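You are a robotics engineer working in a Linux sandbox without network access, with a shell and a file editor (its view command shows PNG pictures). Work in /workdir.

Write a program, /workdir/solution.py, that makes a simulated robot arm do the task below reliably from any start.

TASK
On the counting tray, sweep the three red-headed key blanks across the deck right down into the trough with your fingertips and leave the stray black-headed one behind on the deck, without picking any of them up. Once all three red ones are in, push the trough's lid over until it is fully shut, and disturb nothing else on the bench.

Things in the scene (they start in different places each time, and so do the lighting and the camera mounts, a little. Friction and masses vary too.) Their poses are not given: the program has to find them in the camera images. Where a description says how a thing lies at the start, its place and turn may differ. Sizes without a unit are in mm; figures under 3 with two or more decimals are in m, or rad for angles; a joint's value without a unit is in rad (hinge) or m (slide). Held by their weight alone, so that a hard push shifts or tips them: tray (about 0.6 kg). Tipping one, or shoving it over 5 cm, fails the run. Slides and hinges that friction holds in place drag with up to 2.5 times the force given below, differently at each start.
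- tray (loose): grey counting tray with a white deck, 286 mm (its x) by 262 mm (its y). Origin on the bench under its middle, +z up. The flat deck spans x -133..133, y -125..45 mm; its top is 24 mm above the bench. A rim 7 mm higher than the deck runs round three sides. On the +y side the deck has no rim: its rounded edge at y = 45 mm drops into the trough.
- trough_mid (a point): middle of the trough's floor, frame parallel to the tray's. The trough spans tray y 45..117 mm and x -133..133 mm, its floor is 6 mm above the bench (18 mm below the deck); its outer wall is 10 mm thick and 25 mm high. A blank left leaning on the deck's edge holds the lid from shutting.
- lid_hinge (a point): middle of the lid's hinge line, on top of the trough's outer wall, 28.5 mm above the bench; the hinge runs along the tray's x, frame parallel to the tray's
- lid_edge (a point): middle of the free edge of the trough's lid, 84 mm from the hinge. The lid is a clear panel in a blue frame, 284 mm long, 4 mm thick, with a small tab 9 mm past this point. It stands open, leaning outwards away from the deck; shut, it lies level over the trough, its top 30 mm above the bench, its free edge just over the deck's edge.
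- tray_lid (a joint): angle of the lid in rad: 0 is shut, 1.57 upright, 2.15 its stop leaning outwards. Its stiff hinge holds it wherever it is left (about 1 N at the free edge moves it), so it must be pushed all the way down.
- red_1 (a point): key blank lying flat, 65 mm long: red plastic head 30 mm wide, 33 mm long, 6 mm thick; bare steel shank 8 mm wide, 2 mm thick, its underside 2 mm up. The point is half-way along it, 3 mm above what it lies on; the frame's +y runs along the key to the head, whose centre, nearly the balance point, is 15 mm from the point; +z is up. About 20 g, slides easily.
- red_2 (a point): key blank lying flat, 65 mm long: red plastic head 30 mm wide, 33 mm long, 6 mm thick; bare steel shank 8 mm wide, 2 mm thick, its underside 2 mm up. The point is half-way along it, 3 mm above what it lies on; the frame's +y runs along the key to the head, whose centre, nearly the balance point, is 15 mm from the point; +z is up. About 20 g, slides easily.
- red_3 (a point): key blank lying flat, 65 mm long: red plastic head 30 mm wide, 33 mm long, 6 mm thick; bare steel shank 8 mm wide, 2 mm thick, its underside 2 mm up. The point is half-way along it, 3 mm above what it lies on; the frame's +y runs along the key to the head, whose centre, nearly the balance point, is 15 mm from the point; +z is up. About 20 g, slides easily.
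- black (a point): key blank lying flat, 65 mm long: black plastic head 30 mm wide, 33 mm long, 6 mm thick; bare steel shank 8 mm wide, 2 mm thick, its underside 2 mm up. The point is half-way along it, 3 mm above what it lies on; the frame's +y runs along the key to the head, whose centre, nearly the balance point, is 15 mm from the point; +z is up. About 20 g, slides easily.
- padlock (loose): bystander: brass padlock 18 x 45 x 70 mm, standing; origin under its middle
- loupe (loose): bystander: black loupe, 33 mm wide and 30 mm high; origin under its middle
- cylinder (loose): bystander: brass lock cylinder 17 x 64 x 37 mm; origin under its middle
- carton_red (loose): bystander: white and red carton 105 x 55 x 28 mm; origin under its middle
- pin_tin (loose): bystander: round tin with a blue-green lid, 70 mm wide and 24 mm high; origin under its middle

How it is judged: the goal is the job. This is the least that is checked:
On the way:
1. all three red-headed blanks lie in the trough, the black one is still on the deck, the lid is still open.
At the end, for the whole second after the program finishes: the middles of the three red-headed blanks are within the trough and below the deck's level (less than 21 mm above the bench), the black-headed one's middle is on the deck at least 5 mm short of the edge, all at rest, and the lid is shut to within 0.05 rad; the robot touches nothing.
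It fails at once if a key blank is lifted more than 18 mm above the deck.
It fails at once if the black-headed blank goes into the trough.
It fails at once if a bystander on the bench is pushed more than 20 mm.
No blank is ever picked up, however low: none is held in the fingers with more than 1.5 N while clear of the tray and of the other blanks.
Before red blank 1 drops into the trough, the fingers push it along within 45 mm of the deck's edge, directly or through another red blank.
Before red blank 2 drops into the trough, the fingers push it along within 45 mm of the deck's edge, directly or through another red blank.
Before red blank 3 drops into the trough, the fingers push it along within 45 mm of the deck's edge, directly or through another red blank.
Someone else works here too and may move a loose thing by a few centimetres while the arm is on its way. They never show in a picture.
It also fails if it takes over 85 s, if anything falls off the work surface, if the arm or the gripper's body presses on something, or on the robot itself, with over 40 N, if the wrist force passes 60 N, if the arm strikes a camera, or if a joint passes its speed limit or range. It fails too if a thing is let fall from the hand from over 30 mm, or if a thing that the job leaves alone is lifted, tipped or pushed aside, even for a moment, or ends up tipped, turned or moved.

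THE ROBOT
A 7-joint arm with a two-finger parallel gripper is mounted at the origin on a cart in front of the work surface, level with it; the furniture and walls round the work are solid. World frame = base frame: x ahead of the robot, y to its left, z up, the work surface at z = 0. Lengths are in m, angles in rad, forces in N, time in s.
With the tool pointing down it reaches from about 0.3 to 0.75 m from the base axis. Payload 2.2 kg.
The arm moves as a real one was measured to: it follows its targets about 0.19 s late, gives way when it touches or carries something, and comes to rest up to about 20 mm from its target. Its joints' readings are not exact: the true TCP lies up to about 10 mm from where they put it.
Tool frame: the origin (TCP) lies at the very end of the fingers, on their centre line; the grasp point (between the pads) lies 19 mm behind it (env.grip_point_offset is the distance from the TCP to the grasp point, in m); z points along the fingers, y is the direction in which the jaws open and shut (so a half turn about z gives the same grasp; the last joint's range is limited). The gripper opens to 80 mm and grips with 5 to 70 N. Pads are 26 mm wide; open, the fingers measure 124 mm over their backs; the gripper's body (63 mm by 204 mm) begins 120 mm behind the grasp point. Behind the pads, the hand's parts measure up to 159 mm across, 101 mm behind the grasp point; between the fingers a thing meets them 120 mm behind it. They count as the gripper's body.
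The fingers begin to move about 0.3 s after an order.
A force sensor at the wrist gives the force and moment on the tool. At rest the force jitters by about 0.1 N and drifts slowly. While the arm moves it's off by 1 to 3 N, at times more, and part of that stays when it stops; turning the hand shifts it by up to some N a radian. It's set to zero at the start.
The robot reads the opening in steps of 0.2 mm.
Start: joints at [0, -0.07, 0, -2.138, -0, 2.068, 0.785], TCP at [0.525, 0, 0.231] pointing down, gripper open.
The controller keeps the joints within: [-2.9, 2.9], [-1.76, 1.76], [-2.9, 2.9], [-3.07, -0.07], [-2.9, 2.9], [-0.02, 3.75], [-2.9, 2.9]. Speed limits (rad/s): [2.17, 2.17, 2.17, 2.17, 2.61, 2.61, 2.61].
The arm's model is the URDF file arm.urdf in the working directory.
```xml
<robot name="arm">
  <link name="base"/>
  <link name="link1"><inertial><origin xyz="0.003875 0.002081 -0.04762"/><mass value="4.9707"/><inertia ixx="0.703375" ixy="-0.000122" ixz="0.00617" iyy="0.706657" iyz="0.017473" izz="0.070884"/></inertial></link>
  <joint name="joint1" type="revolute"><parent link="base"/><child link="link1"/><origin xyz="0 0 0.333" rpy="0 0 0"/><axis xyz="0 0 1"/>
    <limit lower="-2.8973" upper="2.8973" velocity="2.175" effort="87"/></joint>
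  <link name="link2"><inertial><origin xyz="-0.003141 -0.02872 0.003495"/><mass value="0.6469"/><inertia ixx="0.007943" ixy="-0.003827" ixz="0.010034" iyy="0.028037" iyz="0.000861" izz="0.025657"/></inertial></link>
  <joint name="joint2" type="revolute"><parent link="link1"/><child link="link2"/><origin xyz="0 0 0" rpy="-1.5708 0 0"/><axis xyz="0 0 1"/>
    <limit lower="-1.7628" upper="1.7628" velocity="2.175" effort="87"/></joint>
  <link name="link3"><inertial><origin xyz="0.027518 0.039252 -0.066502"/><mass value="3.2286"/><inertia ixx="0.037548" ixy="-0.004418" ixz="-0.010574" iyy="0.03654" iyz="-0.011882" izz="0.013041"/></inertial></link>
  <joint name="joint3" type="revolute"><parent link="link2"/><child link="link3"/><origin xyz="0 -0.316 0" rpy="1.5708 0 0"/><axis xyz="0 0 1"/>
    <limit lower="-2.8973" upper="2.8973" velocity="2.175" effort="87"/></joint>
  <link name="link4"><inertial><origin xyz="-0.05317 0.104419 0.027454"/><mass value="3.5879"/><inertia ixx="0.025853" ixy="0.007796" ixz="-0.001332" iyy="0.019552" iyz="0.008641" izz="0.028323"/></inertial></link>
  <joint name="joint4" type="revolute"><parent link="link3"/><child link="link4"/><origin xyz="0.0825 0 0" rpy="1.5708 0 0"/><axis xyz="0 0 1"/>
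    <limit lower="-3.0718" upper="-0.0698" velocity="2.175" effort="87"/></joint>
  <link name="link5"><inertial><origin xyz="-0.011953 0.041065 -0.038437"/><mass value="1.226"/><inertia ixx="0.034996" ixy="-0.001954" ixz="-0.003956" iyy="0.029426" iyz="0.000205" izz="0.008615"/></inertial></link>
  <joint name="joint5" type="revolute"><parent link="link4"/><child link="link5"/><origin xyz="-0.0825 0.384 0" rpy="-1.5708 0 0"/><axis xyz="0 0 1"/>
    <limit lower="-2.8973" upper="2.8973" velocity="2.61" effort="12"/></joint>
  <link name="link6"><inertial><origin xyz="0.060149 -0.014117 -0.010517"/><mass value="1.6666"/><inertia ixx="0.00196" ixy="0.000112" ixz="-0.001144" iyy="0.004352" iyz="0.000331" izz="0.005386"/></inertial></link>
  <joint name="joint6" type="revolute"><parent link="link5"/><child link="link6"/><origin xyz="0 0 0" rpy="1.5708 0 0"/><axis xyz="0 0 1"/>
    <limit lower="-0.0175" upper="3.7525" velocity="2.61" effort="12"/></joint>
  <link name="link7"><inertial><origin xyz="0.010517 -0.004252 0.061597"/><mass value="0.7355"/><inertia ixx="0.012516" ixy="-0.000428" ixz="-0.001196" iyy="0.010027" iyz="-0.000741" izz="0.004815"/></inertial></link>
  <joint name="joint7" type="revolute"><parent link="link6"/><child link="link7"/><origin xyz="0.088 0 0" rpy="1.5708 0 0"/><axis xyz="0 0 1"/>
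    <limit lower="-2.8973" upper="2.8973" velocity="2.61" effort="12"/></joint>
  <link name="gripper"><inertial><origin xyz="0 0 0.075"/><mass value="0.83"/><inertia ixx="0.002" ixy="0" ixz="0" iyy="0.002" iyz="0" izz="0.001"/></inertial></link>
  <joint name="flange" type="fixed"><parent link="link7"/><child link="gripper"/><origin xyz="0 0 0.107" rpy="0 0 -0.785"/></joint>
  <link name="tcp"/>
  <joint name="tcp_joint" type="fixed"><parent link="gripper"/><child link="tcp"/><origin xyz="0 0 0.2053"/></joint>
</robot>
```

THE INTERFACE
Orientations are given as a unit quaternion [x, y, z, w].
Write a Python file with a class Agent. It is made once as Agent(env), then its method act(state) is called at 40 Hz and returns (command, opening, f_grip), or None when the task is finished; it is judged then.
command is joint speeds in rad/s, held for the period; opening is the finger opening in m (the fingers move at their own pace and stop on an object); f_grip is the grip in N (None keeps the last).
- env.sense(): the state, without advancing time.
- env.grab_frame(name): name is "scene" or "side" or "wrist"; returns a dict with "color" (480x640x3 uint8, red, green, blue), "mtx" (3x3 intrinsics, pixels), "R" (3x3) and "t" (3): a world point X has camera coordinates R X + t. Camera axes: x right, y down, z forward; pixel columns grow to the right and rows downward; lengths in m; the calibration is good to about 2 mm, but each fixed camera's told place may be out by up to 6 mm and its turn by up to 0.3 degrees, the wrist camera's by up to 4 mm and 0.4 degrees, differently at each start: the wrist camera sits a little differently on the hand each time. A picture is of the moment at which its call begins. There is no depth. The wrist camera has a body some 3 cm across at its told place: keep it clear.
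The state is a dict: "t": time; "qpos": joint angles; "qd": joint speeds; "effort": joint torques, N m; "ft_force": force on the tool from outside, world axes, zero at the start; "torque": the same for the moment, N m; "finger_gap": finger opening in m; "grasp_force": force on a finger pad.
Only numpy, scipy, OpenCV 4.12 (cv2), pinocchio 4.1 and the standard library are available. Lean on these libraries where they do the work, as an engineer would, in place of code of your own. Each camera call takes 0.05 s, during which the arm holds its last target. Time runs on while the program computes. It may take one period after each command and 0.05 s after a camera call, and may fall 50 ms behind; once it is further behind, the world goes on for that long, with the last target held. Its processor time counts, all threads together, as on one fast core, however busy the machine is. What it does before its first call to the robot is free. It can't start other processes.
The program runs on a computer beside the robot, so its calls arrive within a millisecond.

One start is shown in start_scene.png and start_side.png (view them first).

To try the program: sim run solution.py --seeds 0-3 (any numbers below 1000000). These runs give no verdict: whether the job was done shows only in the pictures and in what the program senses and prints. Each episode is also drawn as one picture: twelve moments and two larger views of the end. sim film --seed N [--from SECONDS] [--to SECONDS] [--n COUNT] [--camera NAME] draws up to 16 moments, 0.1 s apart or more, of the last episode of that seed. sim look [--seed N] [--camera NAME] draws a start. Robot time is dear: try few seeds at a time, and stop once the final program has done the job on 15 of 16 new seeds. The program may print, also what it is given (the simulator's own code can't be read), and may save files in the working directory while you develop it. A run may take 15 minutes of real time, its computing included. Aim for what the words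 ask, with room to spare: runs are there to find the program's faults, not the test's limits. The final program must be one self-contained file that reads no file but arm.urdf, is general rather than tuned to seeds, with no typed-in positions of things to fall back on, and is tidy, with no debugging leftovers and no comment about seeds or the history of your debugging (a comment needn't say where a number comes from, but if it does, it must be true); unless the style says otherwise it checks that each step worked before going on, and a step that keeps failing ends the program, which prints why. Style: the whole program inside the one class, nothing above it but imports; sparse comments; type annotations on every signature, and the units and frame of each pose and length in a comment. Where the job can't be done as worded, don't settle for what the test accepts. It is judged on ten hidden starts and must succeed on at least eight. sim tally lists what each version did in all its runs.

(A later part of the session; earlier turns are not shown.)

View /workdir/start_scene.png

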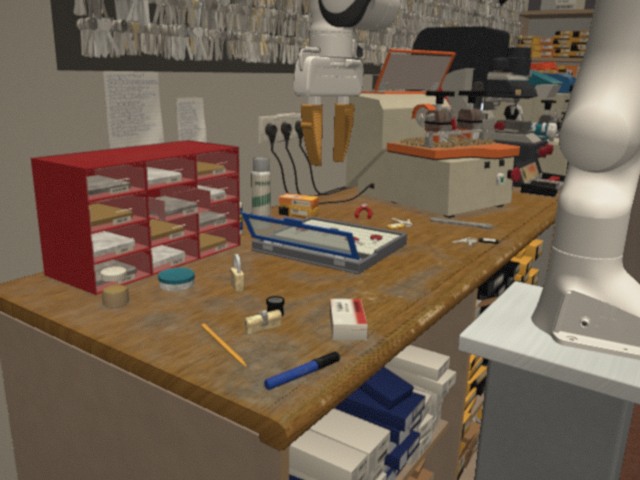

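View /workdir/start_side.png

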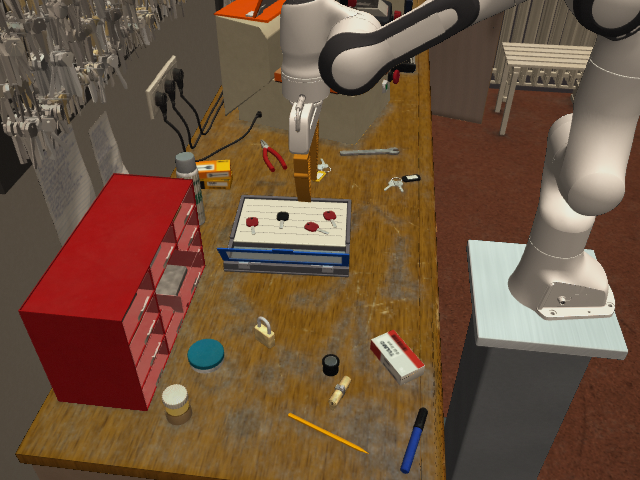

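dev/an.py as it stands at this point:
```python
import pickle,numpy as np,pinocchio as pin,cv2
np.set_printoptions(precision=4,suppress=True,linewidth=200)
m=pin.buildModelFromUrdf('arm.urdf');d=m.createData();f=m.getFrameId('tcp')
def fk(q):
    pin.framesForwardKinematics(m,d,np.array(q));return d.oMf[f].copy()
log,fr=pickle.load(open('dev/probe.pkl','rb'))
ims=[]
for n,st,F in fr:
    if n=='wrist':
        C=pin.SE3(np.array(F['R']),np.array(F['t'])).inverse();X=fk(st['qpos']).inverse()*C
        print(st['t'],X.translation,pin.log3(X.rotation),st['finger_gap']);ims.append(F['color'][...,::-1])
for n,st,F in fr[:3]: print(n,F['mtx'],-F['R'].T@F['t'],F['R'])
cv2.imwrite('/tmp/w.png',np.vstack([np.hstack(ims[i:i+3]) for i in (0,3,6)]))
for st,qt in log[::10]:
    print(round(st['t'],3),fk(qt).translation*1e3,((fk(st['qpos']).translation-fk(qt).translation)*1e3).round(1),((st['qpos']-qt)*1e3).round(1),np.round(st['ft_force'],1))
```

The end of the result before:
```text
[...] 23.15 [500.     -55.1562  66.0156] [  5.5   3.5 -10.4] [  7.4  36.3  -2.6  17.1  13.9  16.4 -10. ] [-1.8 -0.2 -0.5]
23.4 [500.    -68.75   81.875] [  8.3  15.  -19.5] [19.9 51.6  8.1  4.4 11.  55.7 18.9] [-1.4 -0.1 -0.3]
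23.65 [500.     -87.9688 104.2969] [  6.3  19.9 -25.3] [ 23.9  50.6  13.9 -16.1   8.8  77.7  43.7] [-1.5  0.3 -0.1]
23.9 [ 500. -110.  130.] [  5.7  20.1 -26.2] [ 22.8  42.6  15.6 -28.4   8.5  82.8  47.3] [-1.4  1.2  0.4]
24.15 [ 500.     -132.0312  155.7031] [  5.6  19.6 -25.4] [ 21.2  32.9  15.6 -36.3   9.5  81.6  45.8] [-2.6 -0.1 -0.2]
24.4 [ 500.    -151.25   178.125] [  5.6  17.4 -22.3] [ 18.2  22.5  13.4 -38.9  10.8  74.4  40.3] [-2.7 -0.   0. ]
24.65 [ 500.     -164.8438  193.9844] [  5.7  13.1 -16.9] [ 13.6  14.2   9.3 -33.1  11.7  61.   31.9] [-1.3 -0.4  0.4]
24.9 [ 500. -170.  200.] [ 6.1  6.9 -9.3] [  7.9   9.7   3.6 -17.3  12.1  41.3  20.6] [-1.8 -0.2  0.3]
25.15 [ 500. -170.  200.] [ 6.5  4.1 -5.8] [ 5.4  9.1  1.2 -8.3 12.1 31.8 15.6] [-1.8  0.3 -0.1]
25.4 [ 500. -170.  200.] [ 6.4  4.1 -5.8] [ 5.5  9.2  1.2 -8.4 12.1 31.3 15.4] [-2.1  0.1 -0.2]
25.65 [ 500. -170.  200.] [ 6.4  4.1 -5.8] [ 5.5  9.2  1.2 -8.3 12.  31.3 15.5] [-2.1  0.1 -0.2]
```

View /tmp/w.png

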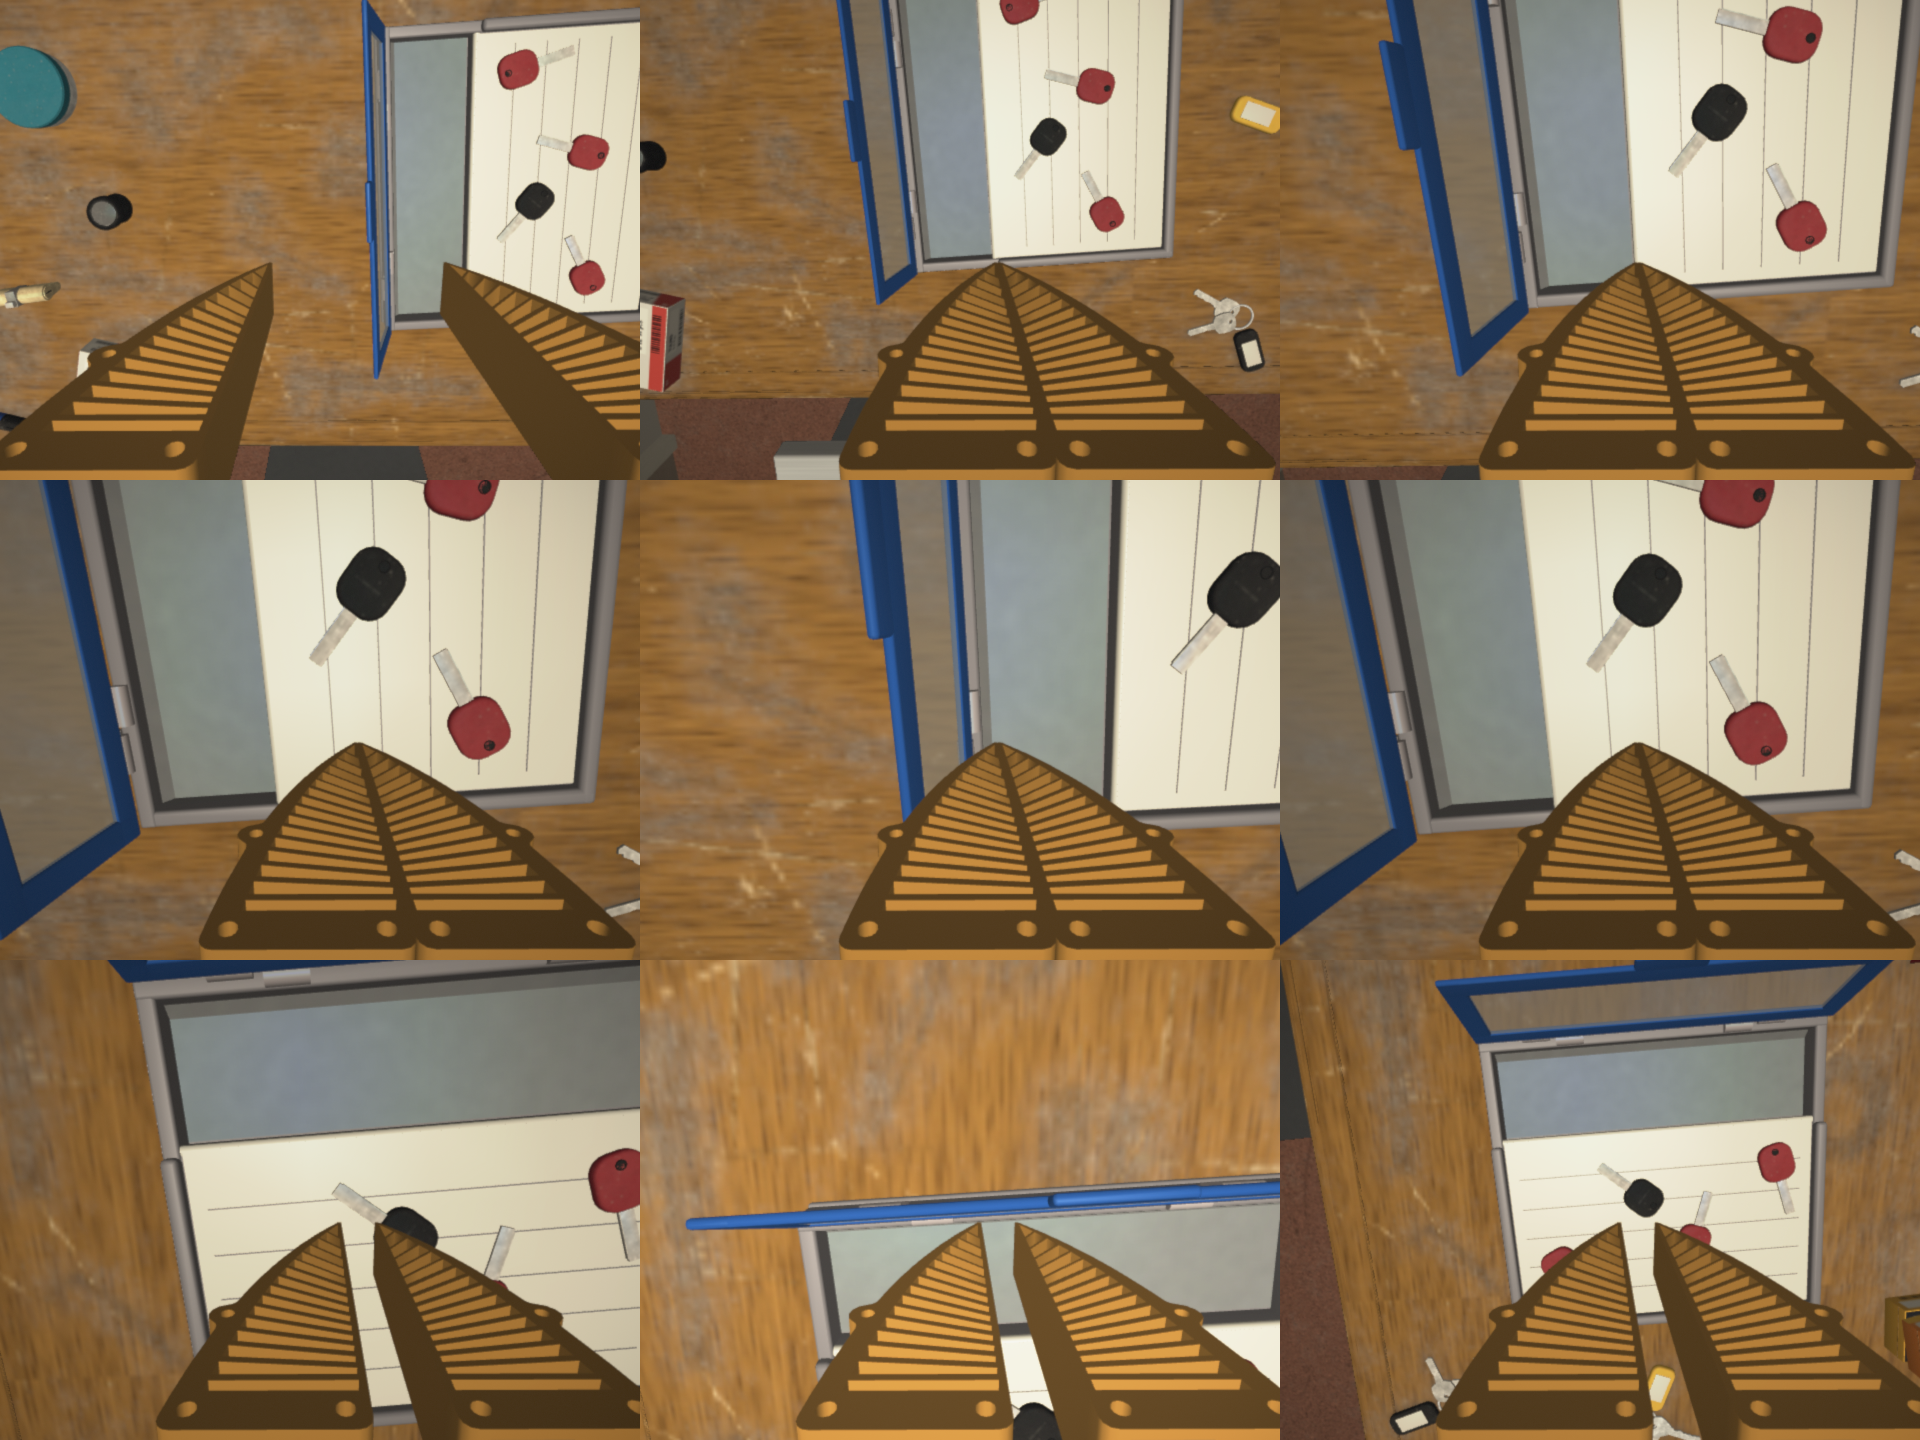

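```bash
cd /workdir; for s in $(seq 6 29); do sim look --seed $s --camera side >/dev/null; done; python3 -c "
import cv2,numpy as np
out=[]
for i in range(13,37):
  im=cv2.imread(f'pics/look_{i}.png')
  c=im[150:310,210:410]; c=cv2.resize(c,(480,384),interpolation=cv2.INTER_CUBIC); cv2.putText(c,str(i-7),(5,25),0,1,(255,255,255),2); out.append(c)
cv2.imwrite('/tmp/s.png',np.vstack([np.hstack(out[i:i+4]) for i in range(0,12,4)]))
cv2.imwrite('/tmp/s2.png',np.vstack([np.hstack(out[i:i+4]) for i in range(12,24,4)]))
import pickle
log,fr=pickle.load(open('dev/probe.pkl','rb'))
W=[F['color'][...,::-1] for n,s,F in fr if n=='wrist']
a=cv2.resize(W[3][40:340,260:560],None,fx=3,fy=3,interpolation=cv2.INTER_CUBIC)
b=cv2.resize(W[0][200:500,220:520],(900,900),interpolation=cv2.INTER_CUBIC)
cv2.imwrite('/tmp/z.png',np.hstack([a,b]))
"
```

View /tmp/s.png

View /tmp/s2.png

View /tmp/z.png

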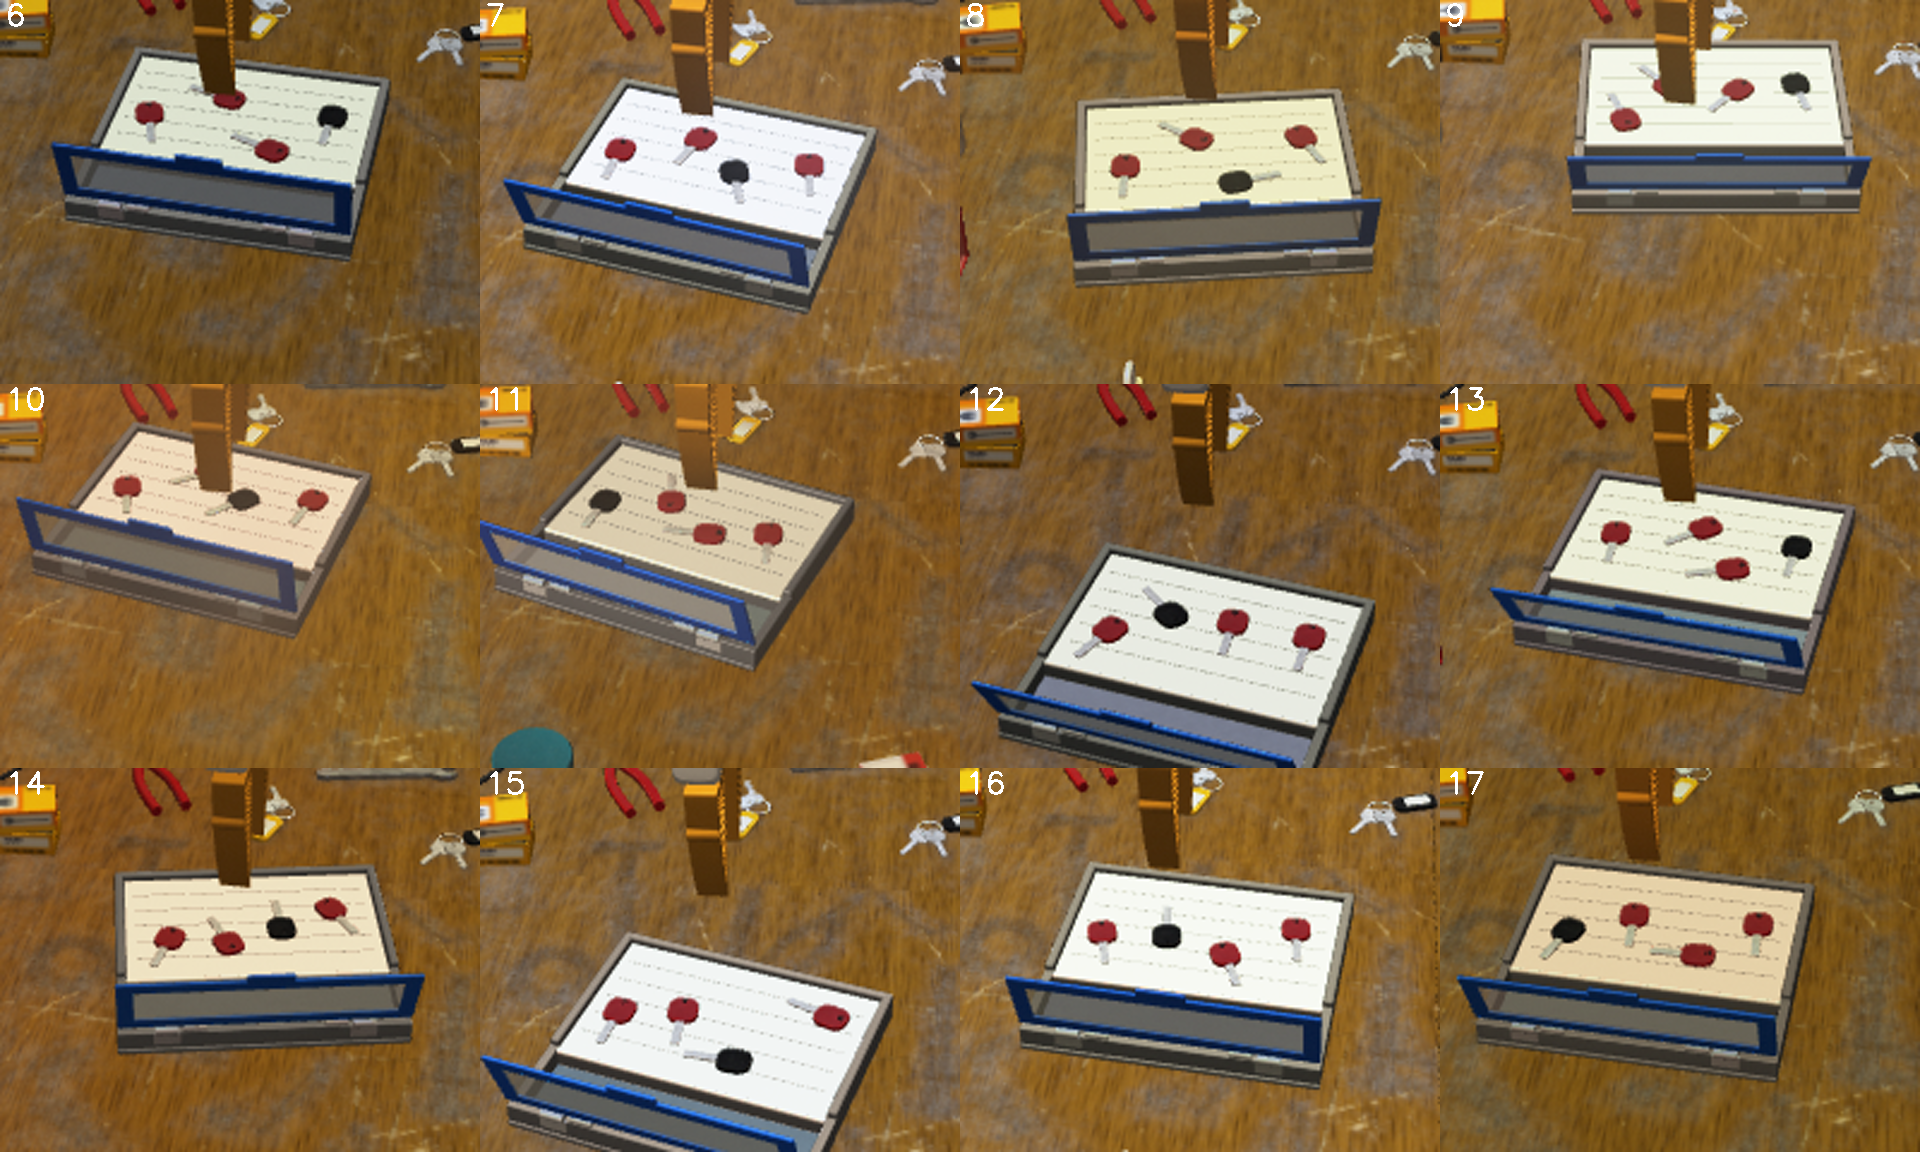

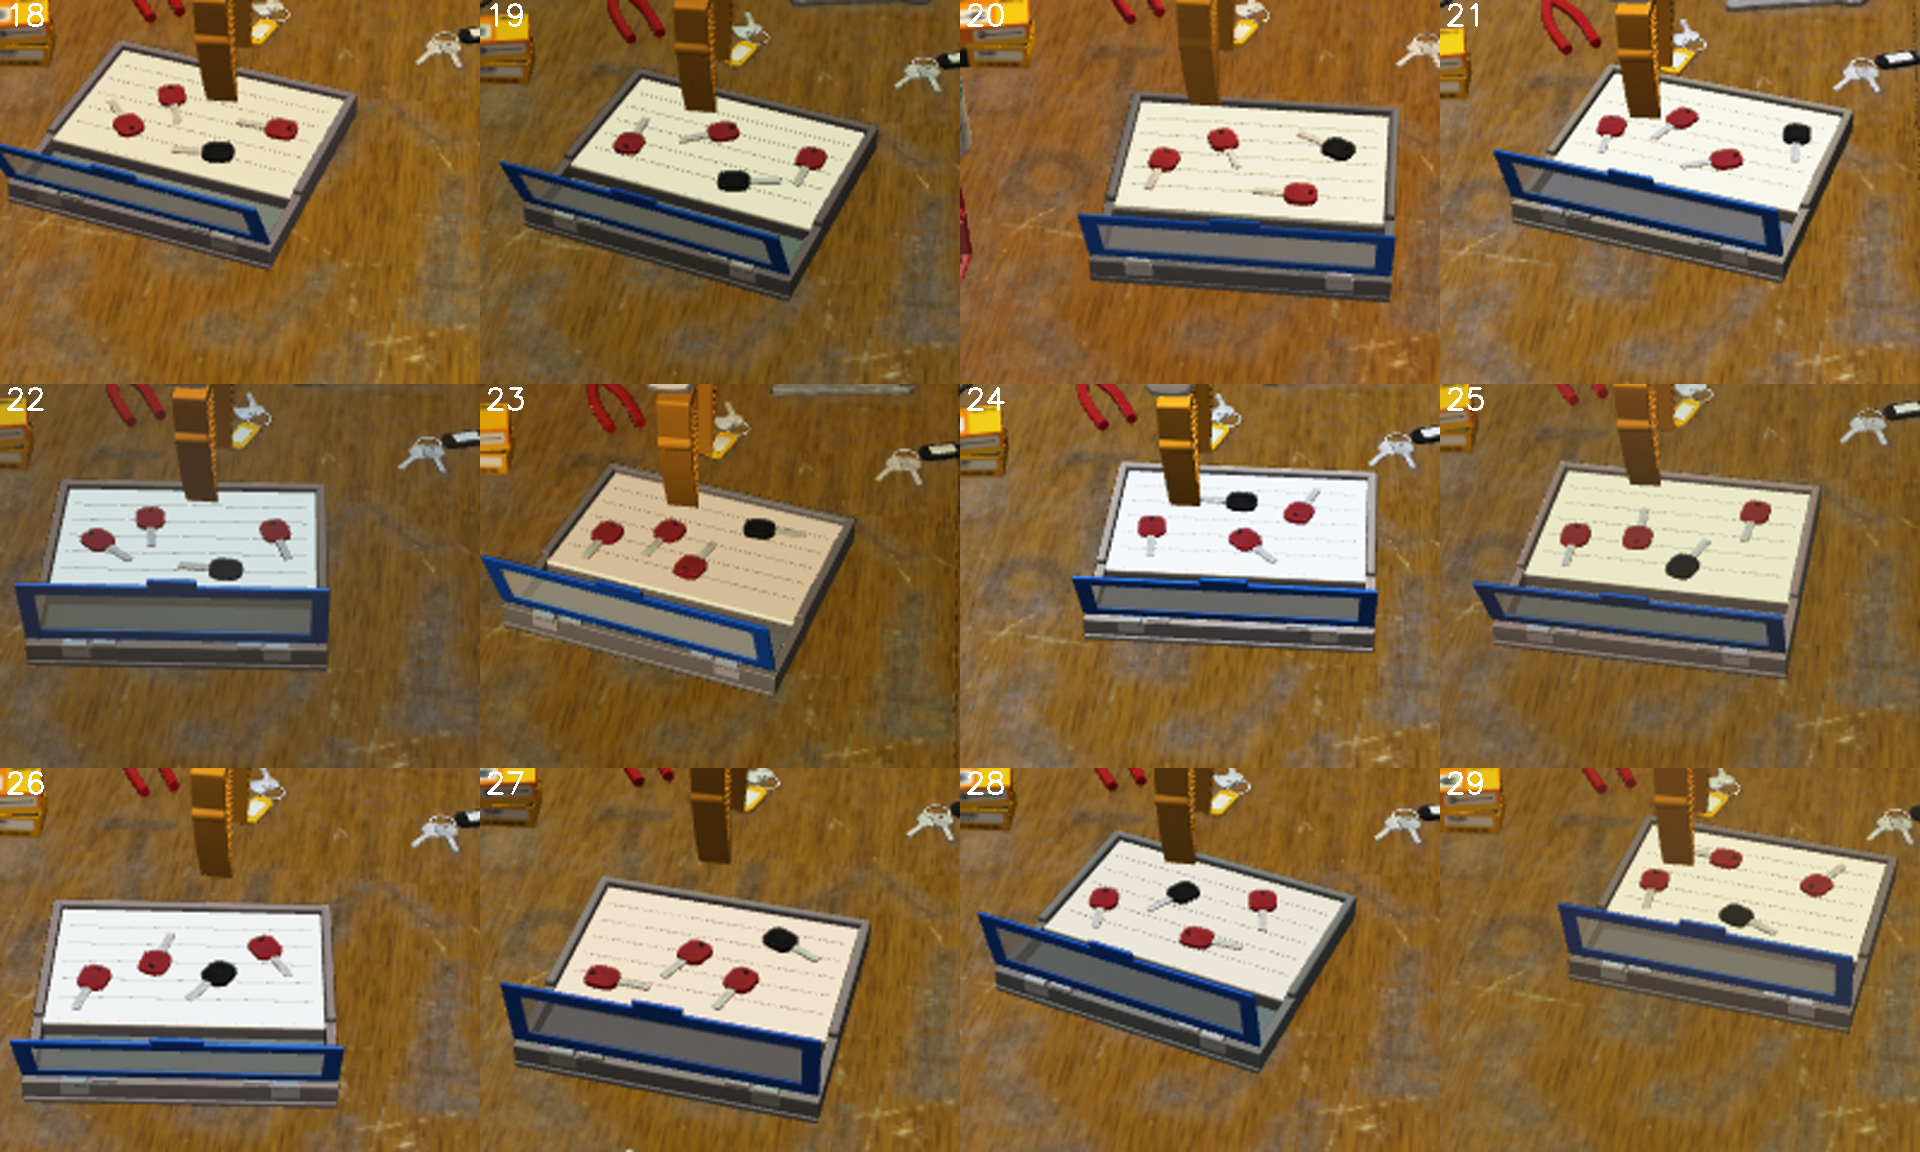

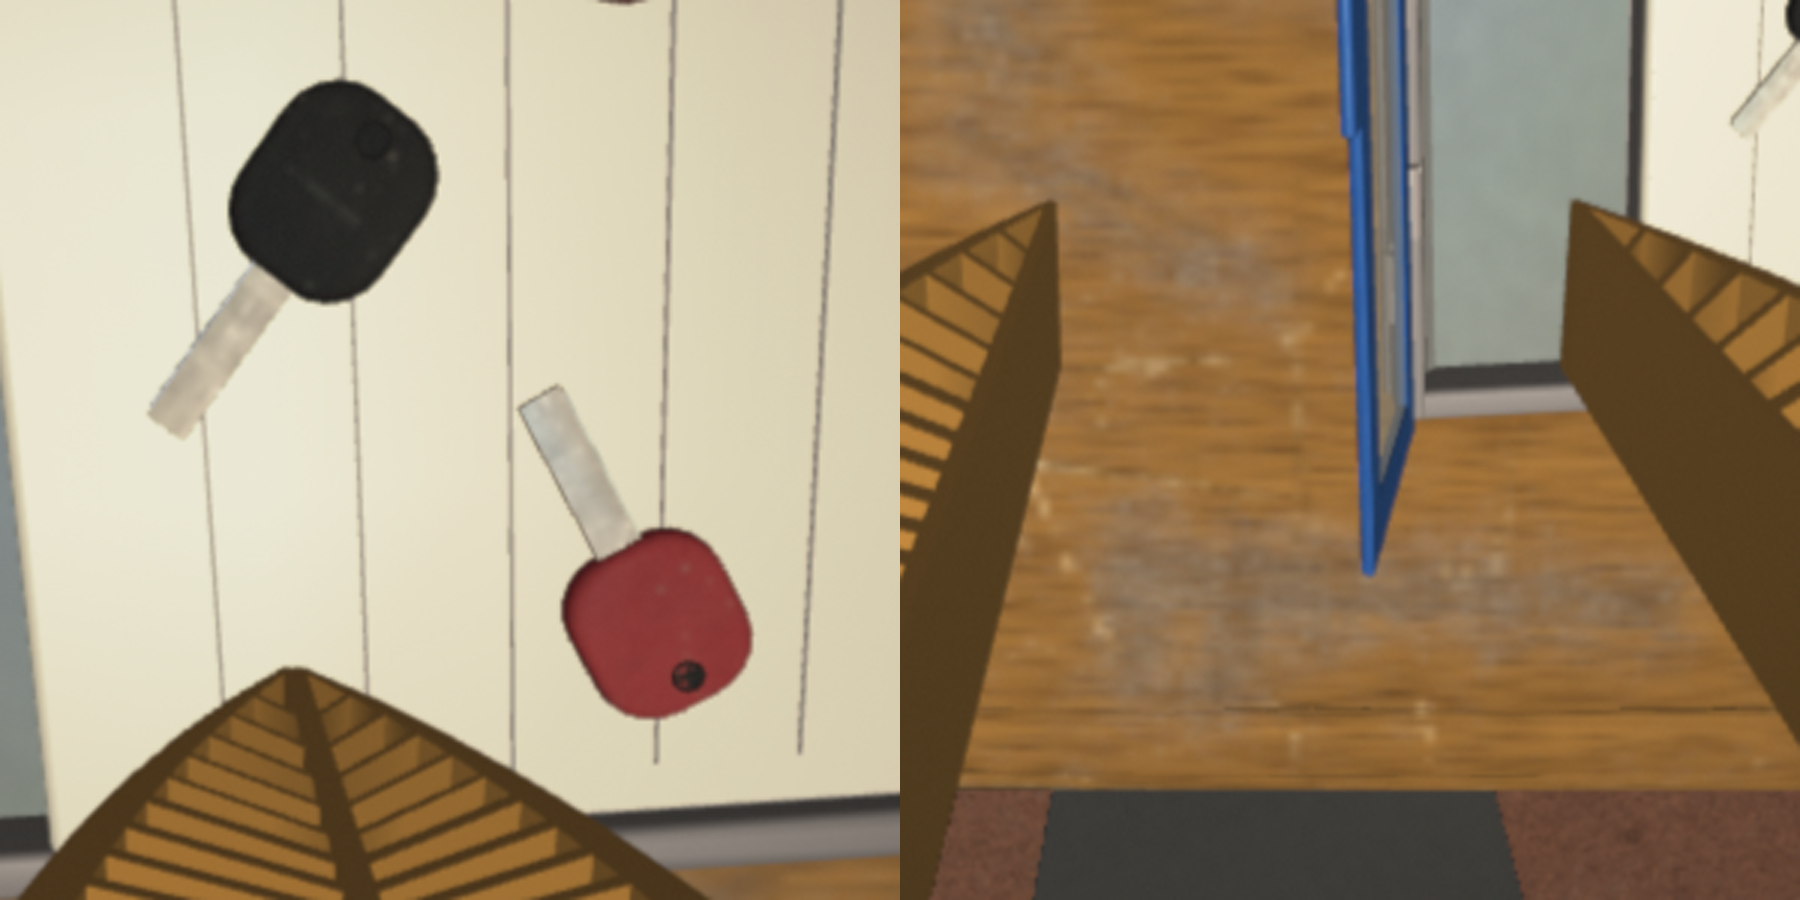

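```bash
cd /workdir; cat > dev/id.py <<'E'
import pickle,numpy as np,pinocchio as pin
np.set_printoptions(precision=4,suppress=True,linewidth=200)
m=pin.buildModelFromUrdf('arm.urdf');d=m.createData()
log,fr=pickle.load(open('dev/probe.pkl','rb'))
t=np.array([s['t'] for s,_ in log]);q=np.array([s['qpos'] for s,_ in log]);qd=np.array([s['qd'] for s,_ in log]);qt=np.array([x for _,x in log]);ef=np.array([s['effort'] for s,_ in log])
print('noise',q[:20].std(0),qd[:20].std(0))
g=np.array([pin.computeGeneralizedGravity(m,d,x).copy() for x in q])
print(np.diag(pin.crba(m,d,q[300])))
qdd=np.gradient(qd,t,axis=0)
Ma=np.array([pin.rnea(m,d,a,b,c).copy() for a,b,c in zip(q,qd,qdd)])-g
for j in range(7):
  best=[]
  for dl in (0,.0125,.025,.0375,.05,.075,.1):
    e=np.interp(t-dl,t,qt[:,j])-q[:,j]; k=abs(qd[:,j])>.02
    A=np.c_[qd[:,j],np.sign(qd[:,j]),Ma[:,j],qdd[:,j],np.ones(len(t))][k]
    x,*_=np.linalg.lstsq(A,e[k],rcond=None); best.append((np.std(A@x-e[k]),dl,x,k.sum()))
  print(j,min(best,key=lambda b:b[0]))
try:
  import matplotlib; matplotlib.use('Agg'); import matplotlib.pyplot as P
  f,a=P.subplots(7,2,figsize=(18,14))
  for j in range(7): a[j,0].plot(t,qt[:,j]-q[:,j]-.17*qd[:,j]);a[j,0].plot(t,qd[:,j]*.1);a[j,1].plot(t,ef[:,j]-g[:,j])
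  P.savefig('/tmp/p.png')
except Exception as e: print(e)
for i in range(20,50): print(t[i],((qt[i]-qt[0])*1e3).round(1),((q[i]-q[0])*1e3).round(1),(ef[i]-g[i]).round(2))
E
python3 dev/id.py
```

```text
noise [0. 0. 0. 0. 0. 0. 0.] [0.0005 0.0004 0.0006 0.0005 0.0006 0.0004 0.0005]
[1.215  1.5994 1.0843 1.0902 0.0277 0.0679 0.0059]
0 (np.float64(0.005357349852508172), 0.1, array([ 0.0559,  0.0062,  0.0105, -0.0103, -0.0053]), np.int64(444))
1 (np.float64(0.006021726677006508), 0.0125, array([ 0.1507,  0.0179,  0.013 ,  0.004 , -0.0072]), np.int64(374))
2 (np.float64(0.004156614090766022), 0, array([0.2433, 0.0016, 0.0001, 0.0153, 0.0052]), np.int64(462))
3 (np.float64(0.0067907977416116014), 0, array([ 0.132 ,  0.0206, -0.0047,  0.0222, -0.0016]), np.int64(399))
4 (np.float64(9.776524600402556e-05), 0.1, array([ 0.0698,  0.0185, -0.0685,  0.0013,  0.0067]), np.int64(53))
5 (np.float64(0.004217449096693303), 0.075, array([ 0.1223,  0.0207,  0.0397,  0.0083, -0.0064]), np.int64(230))
6 (np.float64(0.005830978973652218), 0.1, array([ 0.1021,  0.0164,  0.1669, -0.0005, -0.0041]), np.int64(496))
No module named 'matplotlib'
0.65 [0. 0. 0. 0. 0. 0. 0.] [-0.  -0.  -0.  -0.1 -0.   0.  -0. ] [-0.02 -0.98  0.    0.63  0.    0.16  0.07]
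0.675 [-0.1 -0.2 -0.1 -0.2 -0.  -0.  -0.2] [-0.   0.   0.  -0.  -0.1 -0.1 -0. ] [ 0.01 -0.99 -0.01  0.63  0.    0.16  0.07]
0.7 [-0.3 -0.8 -0.4 -0.7 -0.  -0.  -0.7] [-0.1 -0.   0.1  0.  -0.   0.1 -0. ] [-0.   -1.02 -0.02  0.64  0.01  0.16  0.07]
0.725 [-0.8 -1.8 -0.9 -1.6 -0.1 -0.1 -1.6] [ 0.  -0.   0.  -0.  -0.1 -0.  -0. ] [ 0.01 -1.   -0.02  0.65  0.01  0.16  0.08]
0.75 [-1.4 -3.1 -1.5 -2.9 -0.1 -0.1 -2.8] [-0.  -0.   0.   0.  -0.1 -0.  -0. ] [-0.02 -1.01 -0.02  0.62  0.01  0.16  0.06]
0.775 [-2.1 -4.8 -2.4 -4.4 -0.2 -0.2 -4.3] [-0. -0.  0.  0. -0. -0. -0.] [-0.1  -1.04 -0.12  0.59  0.01  0.15  0.06]
0.8 [-3.  -6.8 -3.4 -6.3 -0.3 -0.3 -6.2] [-0.  0.  0.  0. -0.  0.  0.] [-0.22 -1.11 -0.24  0.56 -0.    0.14  0.06]
0.825 [-4.  -9.1 -4.5 -8.5 -0.4 -0.4 -8.3] [-0.  -0.   0.  -0.1 -0.   0.  -0. ] [-0.38 -1.19 -0.42  0.52 -0.02  0.12  0.04]
0.85 [ -5.2 -11.8  -5.9 -10.9  -0.6  -0.6 -10.7] [-0.  -0.  -0.  -0.  -0.1  0.  -0. ] [-0.56 -1.32 -0.62  0.47 -0.05  0.12  0.03]
0.875 [ -6.5 -14.7  -7.3 -13.5  -0.8  -0.8 -13.4] [-0.  -0.   0.  -0.  -0.1  0.  -0. ] [-0.81 -1.42 -0.84  0.41 -0.07  0.1  -0.  ]
0.9 [ -7.9 -17.9  -9.  -16.4  -1.   -1.  -16.4] [-0.1 -0.  -0.1  0.  -0.1  0.  -0.1] [-1.03 -1.57 -1.08  0.32 -0.1   0.07 -0.03]
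0.925 [ -9.5 -21.3 -10.8 -19.6  -1.2  -1.2 -19.6] [-0.  -0.  -0.3 -0.  -0.   0.  -0. ] [-1.23 -1.74 -1.25  0.25 -0.13  0.04 -0.07]
0.95 [-11.1 -25.  -12.7 -22.9  -1.4  -1.5 -23. ] [-0.  -0.1 -0.8 -0.  -0.1 -0.   0. ] [-1.44 -1.94 -1.37  0.19 -0.16  0.02 -0.12]
0.975 [-12.9 -28.9 -14.7 -26.4  -1.7  -1.7 -26.7] [-0.  -0.  -1.5 -0.2 -0.1 -0.   0. ] [-1.57 -2.19 -1.46  0.15 -0.21 -0.01 -0.19]
1.0 [-14.7 -33.  -16.9 -30.   -2.1  -2.1 -30.6] [-0.1 -0.  -2.5 -0.3 -0.  -0.  -0. ] [-1.69 -2.44 -1.5   0.11 -0.25 -0.   -0.26]
1.025 [-16.7 -37.3 -19.2 -33.8  -2.4  -2.4 -34.7] [-0.3 -0.1 -3.8 -0.5  0.   0.  -0. ] [-1.75 -2.72 -1.52  0.09 -0.29 -0.05 -0.36]
1.05 [-18.8 -41.7 -21.7 -37.7  -2.8  -2.8 -39. ] [-0.7 -0.1 -5.2 -1.  -0.  -0.  -0.3] [-1.8  -2.97 -1.57  0.11 -0.32 -0.05 -0.36]
1.075 [-20.9 -46.3 -24.2 -41.7  -3.3  -3.3 -43.4] [-1.3 -0.4 -6.8 -1.6 -0.1  0.  -1.2] [-1.83 -3.2  -1.6   0.14 -0.35 -0.05 -0.38]
1.1 [-23.1 -51.  -26.9 -45.8  -3.8  -3.7 -48. ] [-2.3 -0.9 -8.6 -2.5 -0.   0.  -2.8] [-1.82 -3.4  -1.61  0.2  -0.34 -0.07 -0.37]
1.125 [-25.5 -55.8 -29.6 -50.   -4.3  -4.2 -52.8] [ -3.4  -1.8 -10.4  -3.8  -0.1  -0.   -5. ] [-1.81 -3.52 -1.58  0.23 -0.38 -0.08 -0.38]
1.15 [-27.8 -60.8 -32.5 -54.2  -4.9  -4.8 -57.7] [ -4.9  -3.1 -12.5  -5.5  -0.1   0.   -7.8] [-1.75 -3.62 -1.51  0.27 -0.41 -0.09 -0.36]
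1.175 [-30.3 -65.8 -35.4 -58.5  -5.6  -5.4 -62.8] [ -6.6  -4.8 -14.8  -7.4  -0.   -0.  -11. ] [-1.68 -3.7  -1.45  0.31 -0.41 -0.11 -0.37]
1.2 [-32.8 -70.9 -38.5 -62.8  -6.2  -6.  -67.9] [ -8.4  -6.9 -17.2  -9.8  -0.1   0.  -14.7] [-1.59 -3.71 -1.37  0.33 -0.43 -0.15 -0.35]
1.225 [-35.3 -76.  -41.6 -67.1  -7.   -6.7 -73.2] [-10.6  -9.5 -19.7 -12.4  -0.    0.  -18.7] [-1.51 -3.71 -1.3   0.34 -0.47 -0.18 -0.36]
1.25 [-37.9 -81.2 -44.8 -71.4  -7.7  -7.4 -78.6] [-12.8 -12.5 -22.4 -15.3  -0.1   0.  -23.1] [-1.4  -3.68 -1.21  0.35 -0.49 -0.21 -0.35]
1.275 [-40.6 -86.5 -48.  -75.7  -8.6  -8.2 -84. ] [-15.2 -15.8 -25.2 -18.4   0.   -0.  -27.8] [-1.32 -3.62 -1.13  0.36 -0.5  -0.24 -0.35]
1.3 [-43.2 -91.7 -51.4 -79.9  -9.4  -8.9 -89.6] [-17.8 -19.5 -28.  -21.8  -0.   -0.  -32.8] [-1.24 -3.54 -1.05  0.35 -0.53 -0.28 -0.35]
1.325 [-46.  -96.9 -54.7 -84.1 -10.4  -9.8 -95.1] [-20.4 -23.5 -31.1 -25.5  -0.    0.  -38. ] [-1.16 -3.46 -0.98  0.32 -0.58 -0.31 -0.35]
1.35 [ -48.7 -102.1  -58.2  -88.3  -11.3  -10.6 -100.8] [-23.2 -27.9 -34.2 -29.3  -0.1   0.  -43.3] [-1.09 -3.37 -0.93  0.31 -0.62 -0.36 -0.35]
1.375 [ -51.5 -107.3  -61.6  -92.4  -12.3  -11.5 -106.4] [-26.  -32.5 -37.3 -33.2  -0.1   0.  -48.9] [-1.04 -3.26 -0.87  0.29 -0.65 -0.38 -0.34]
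```

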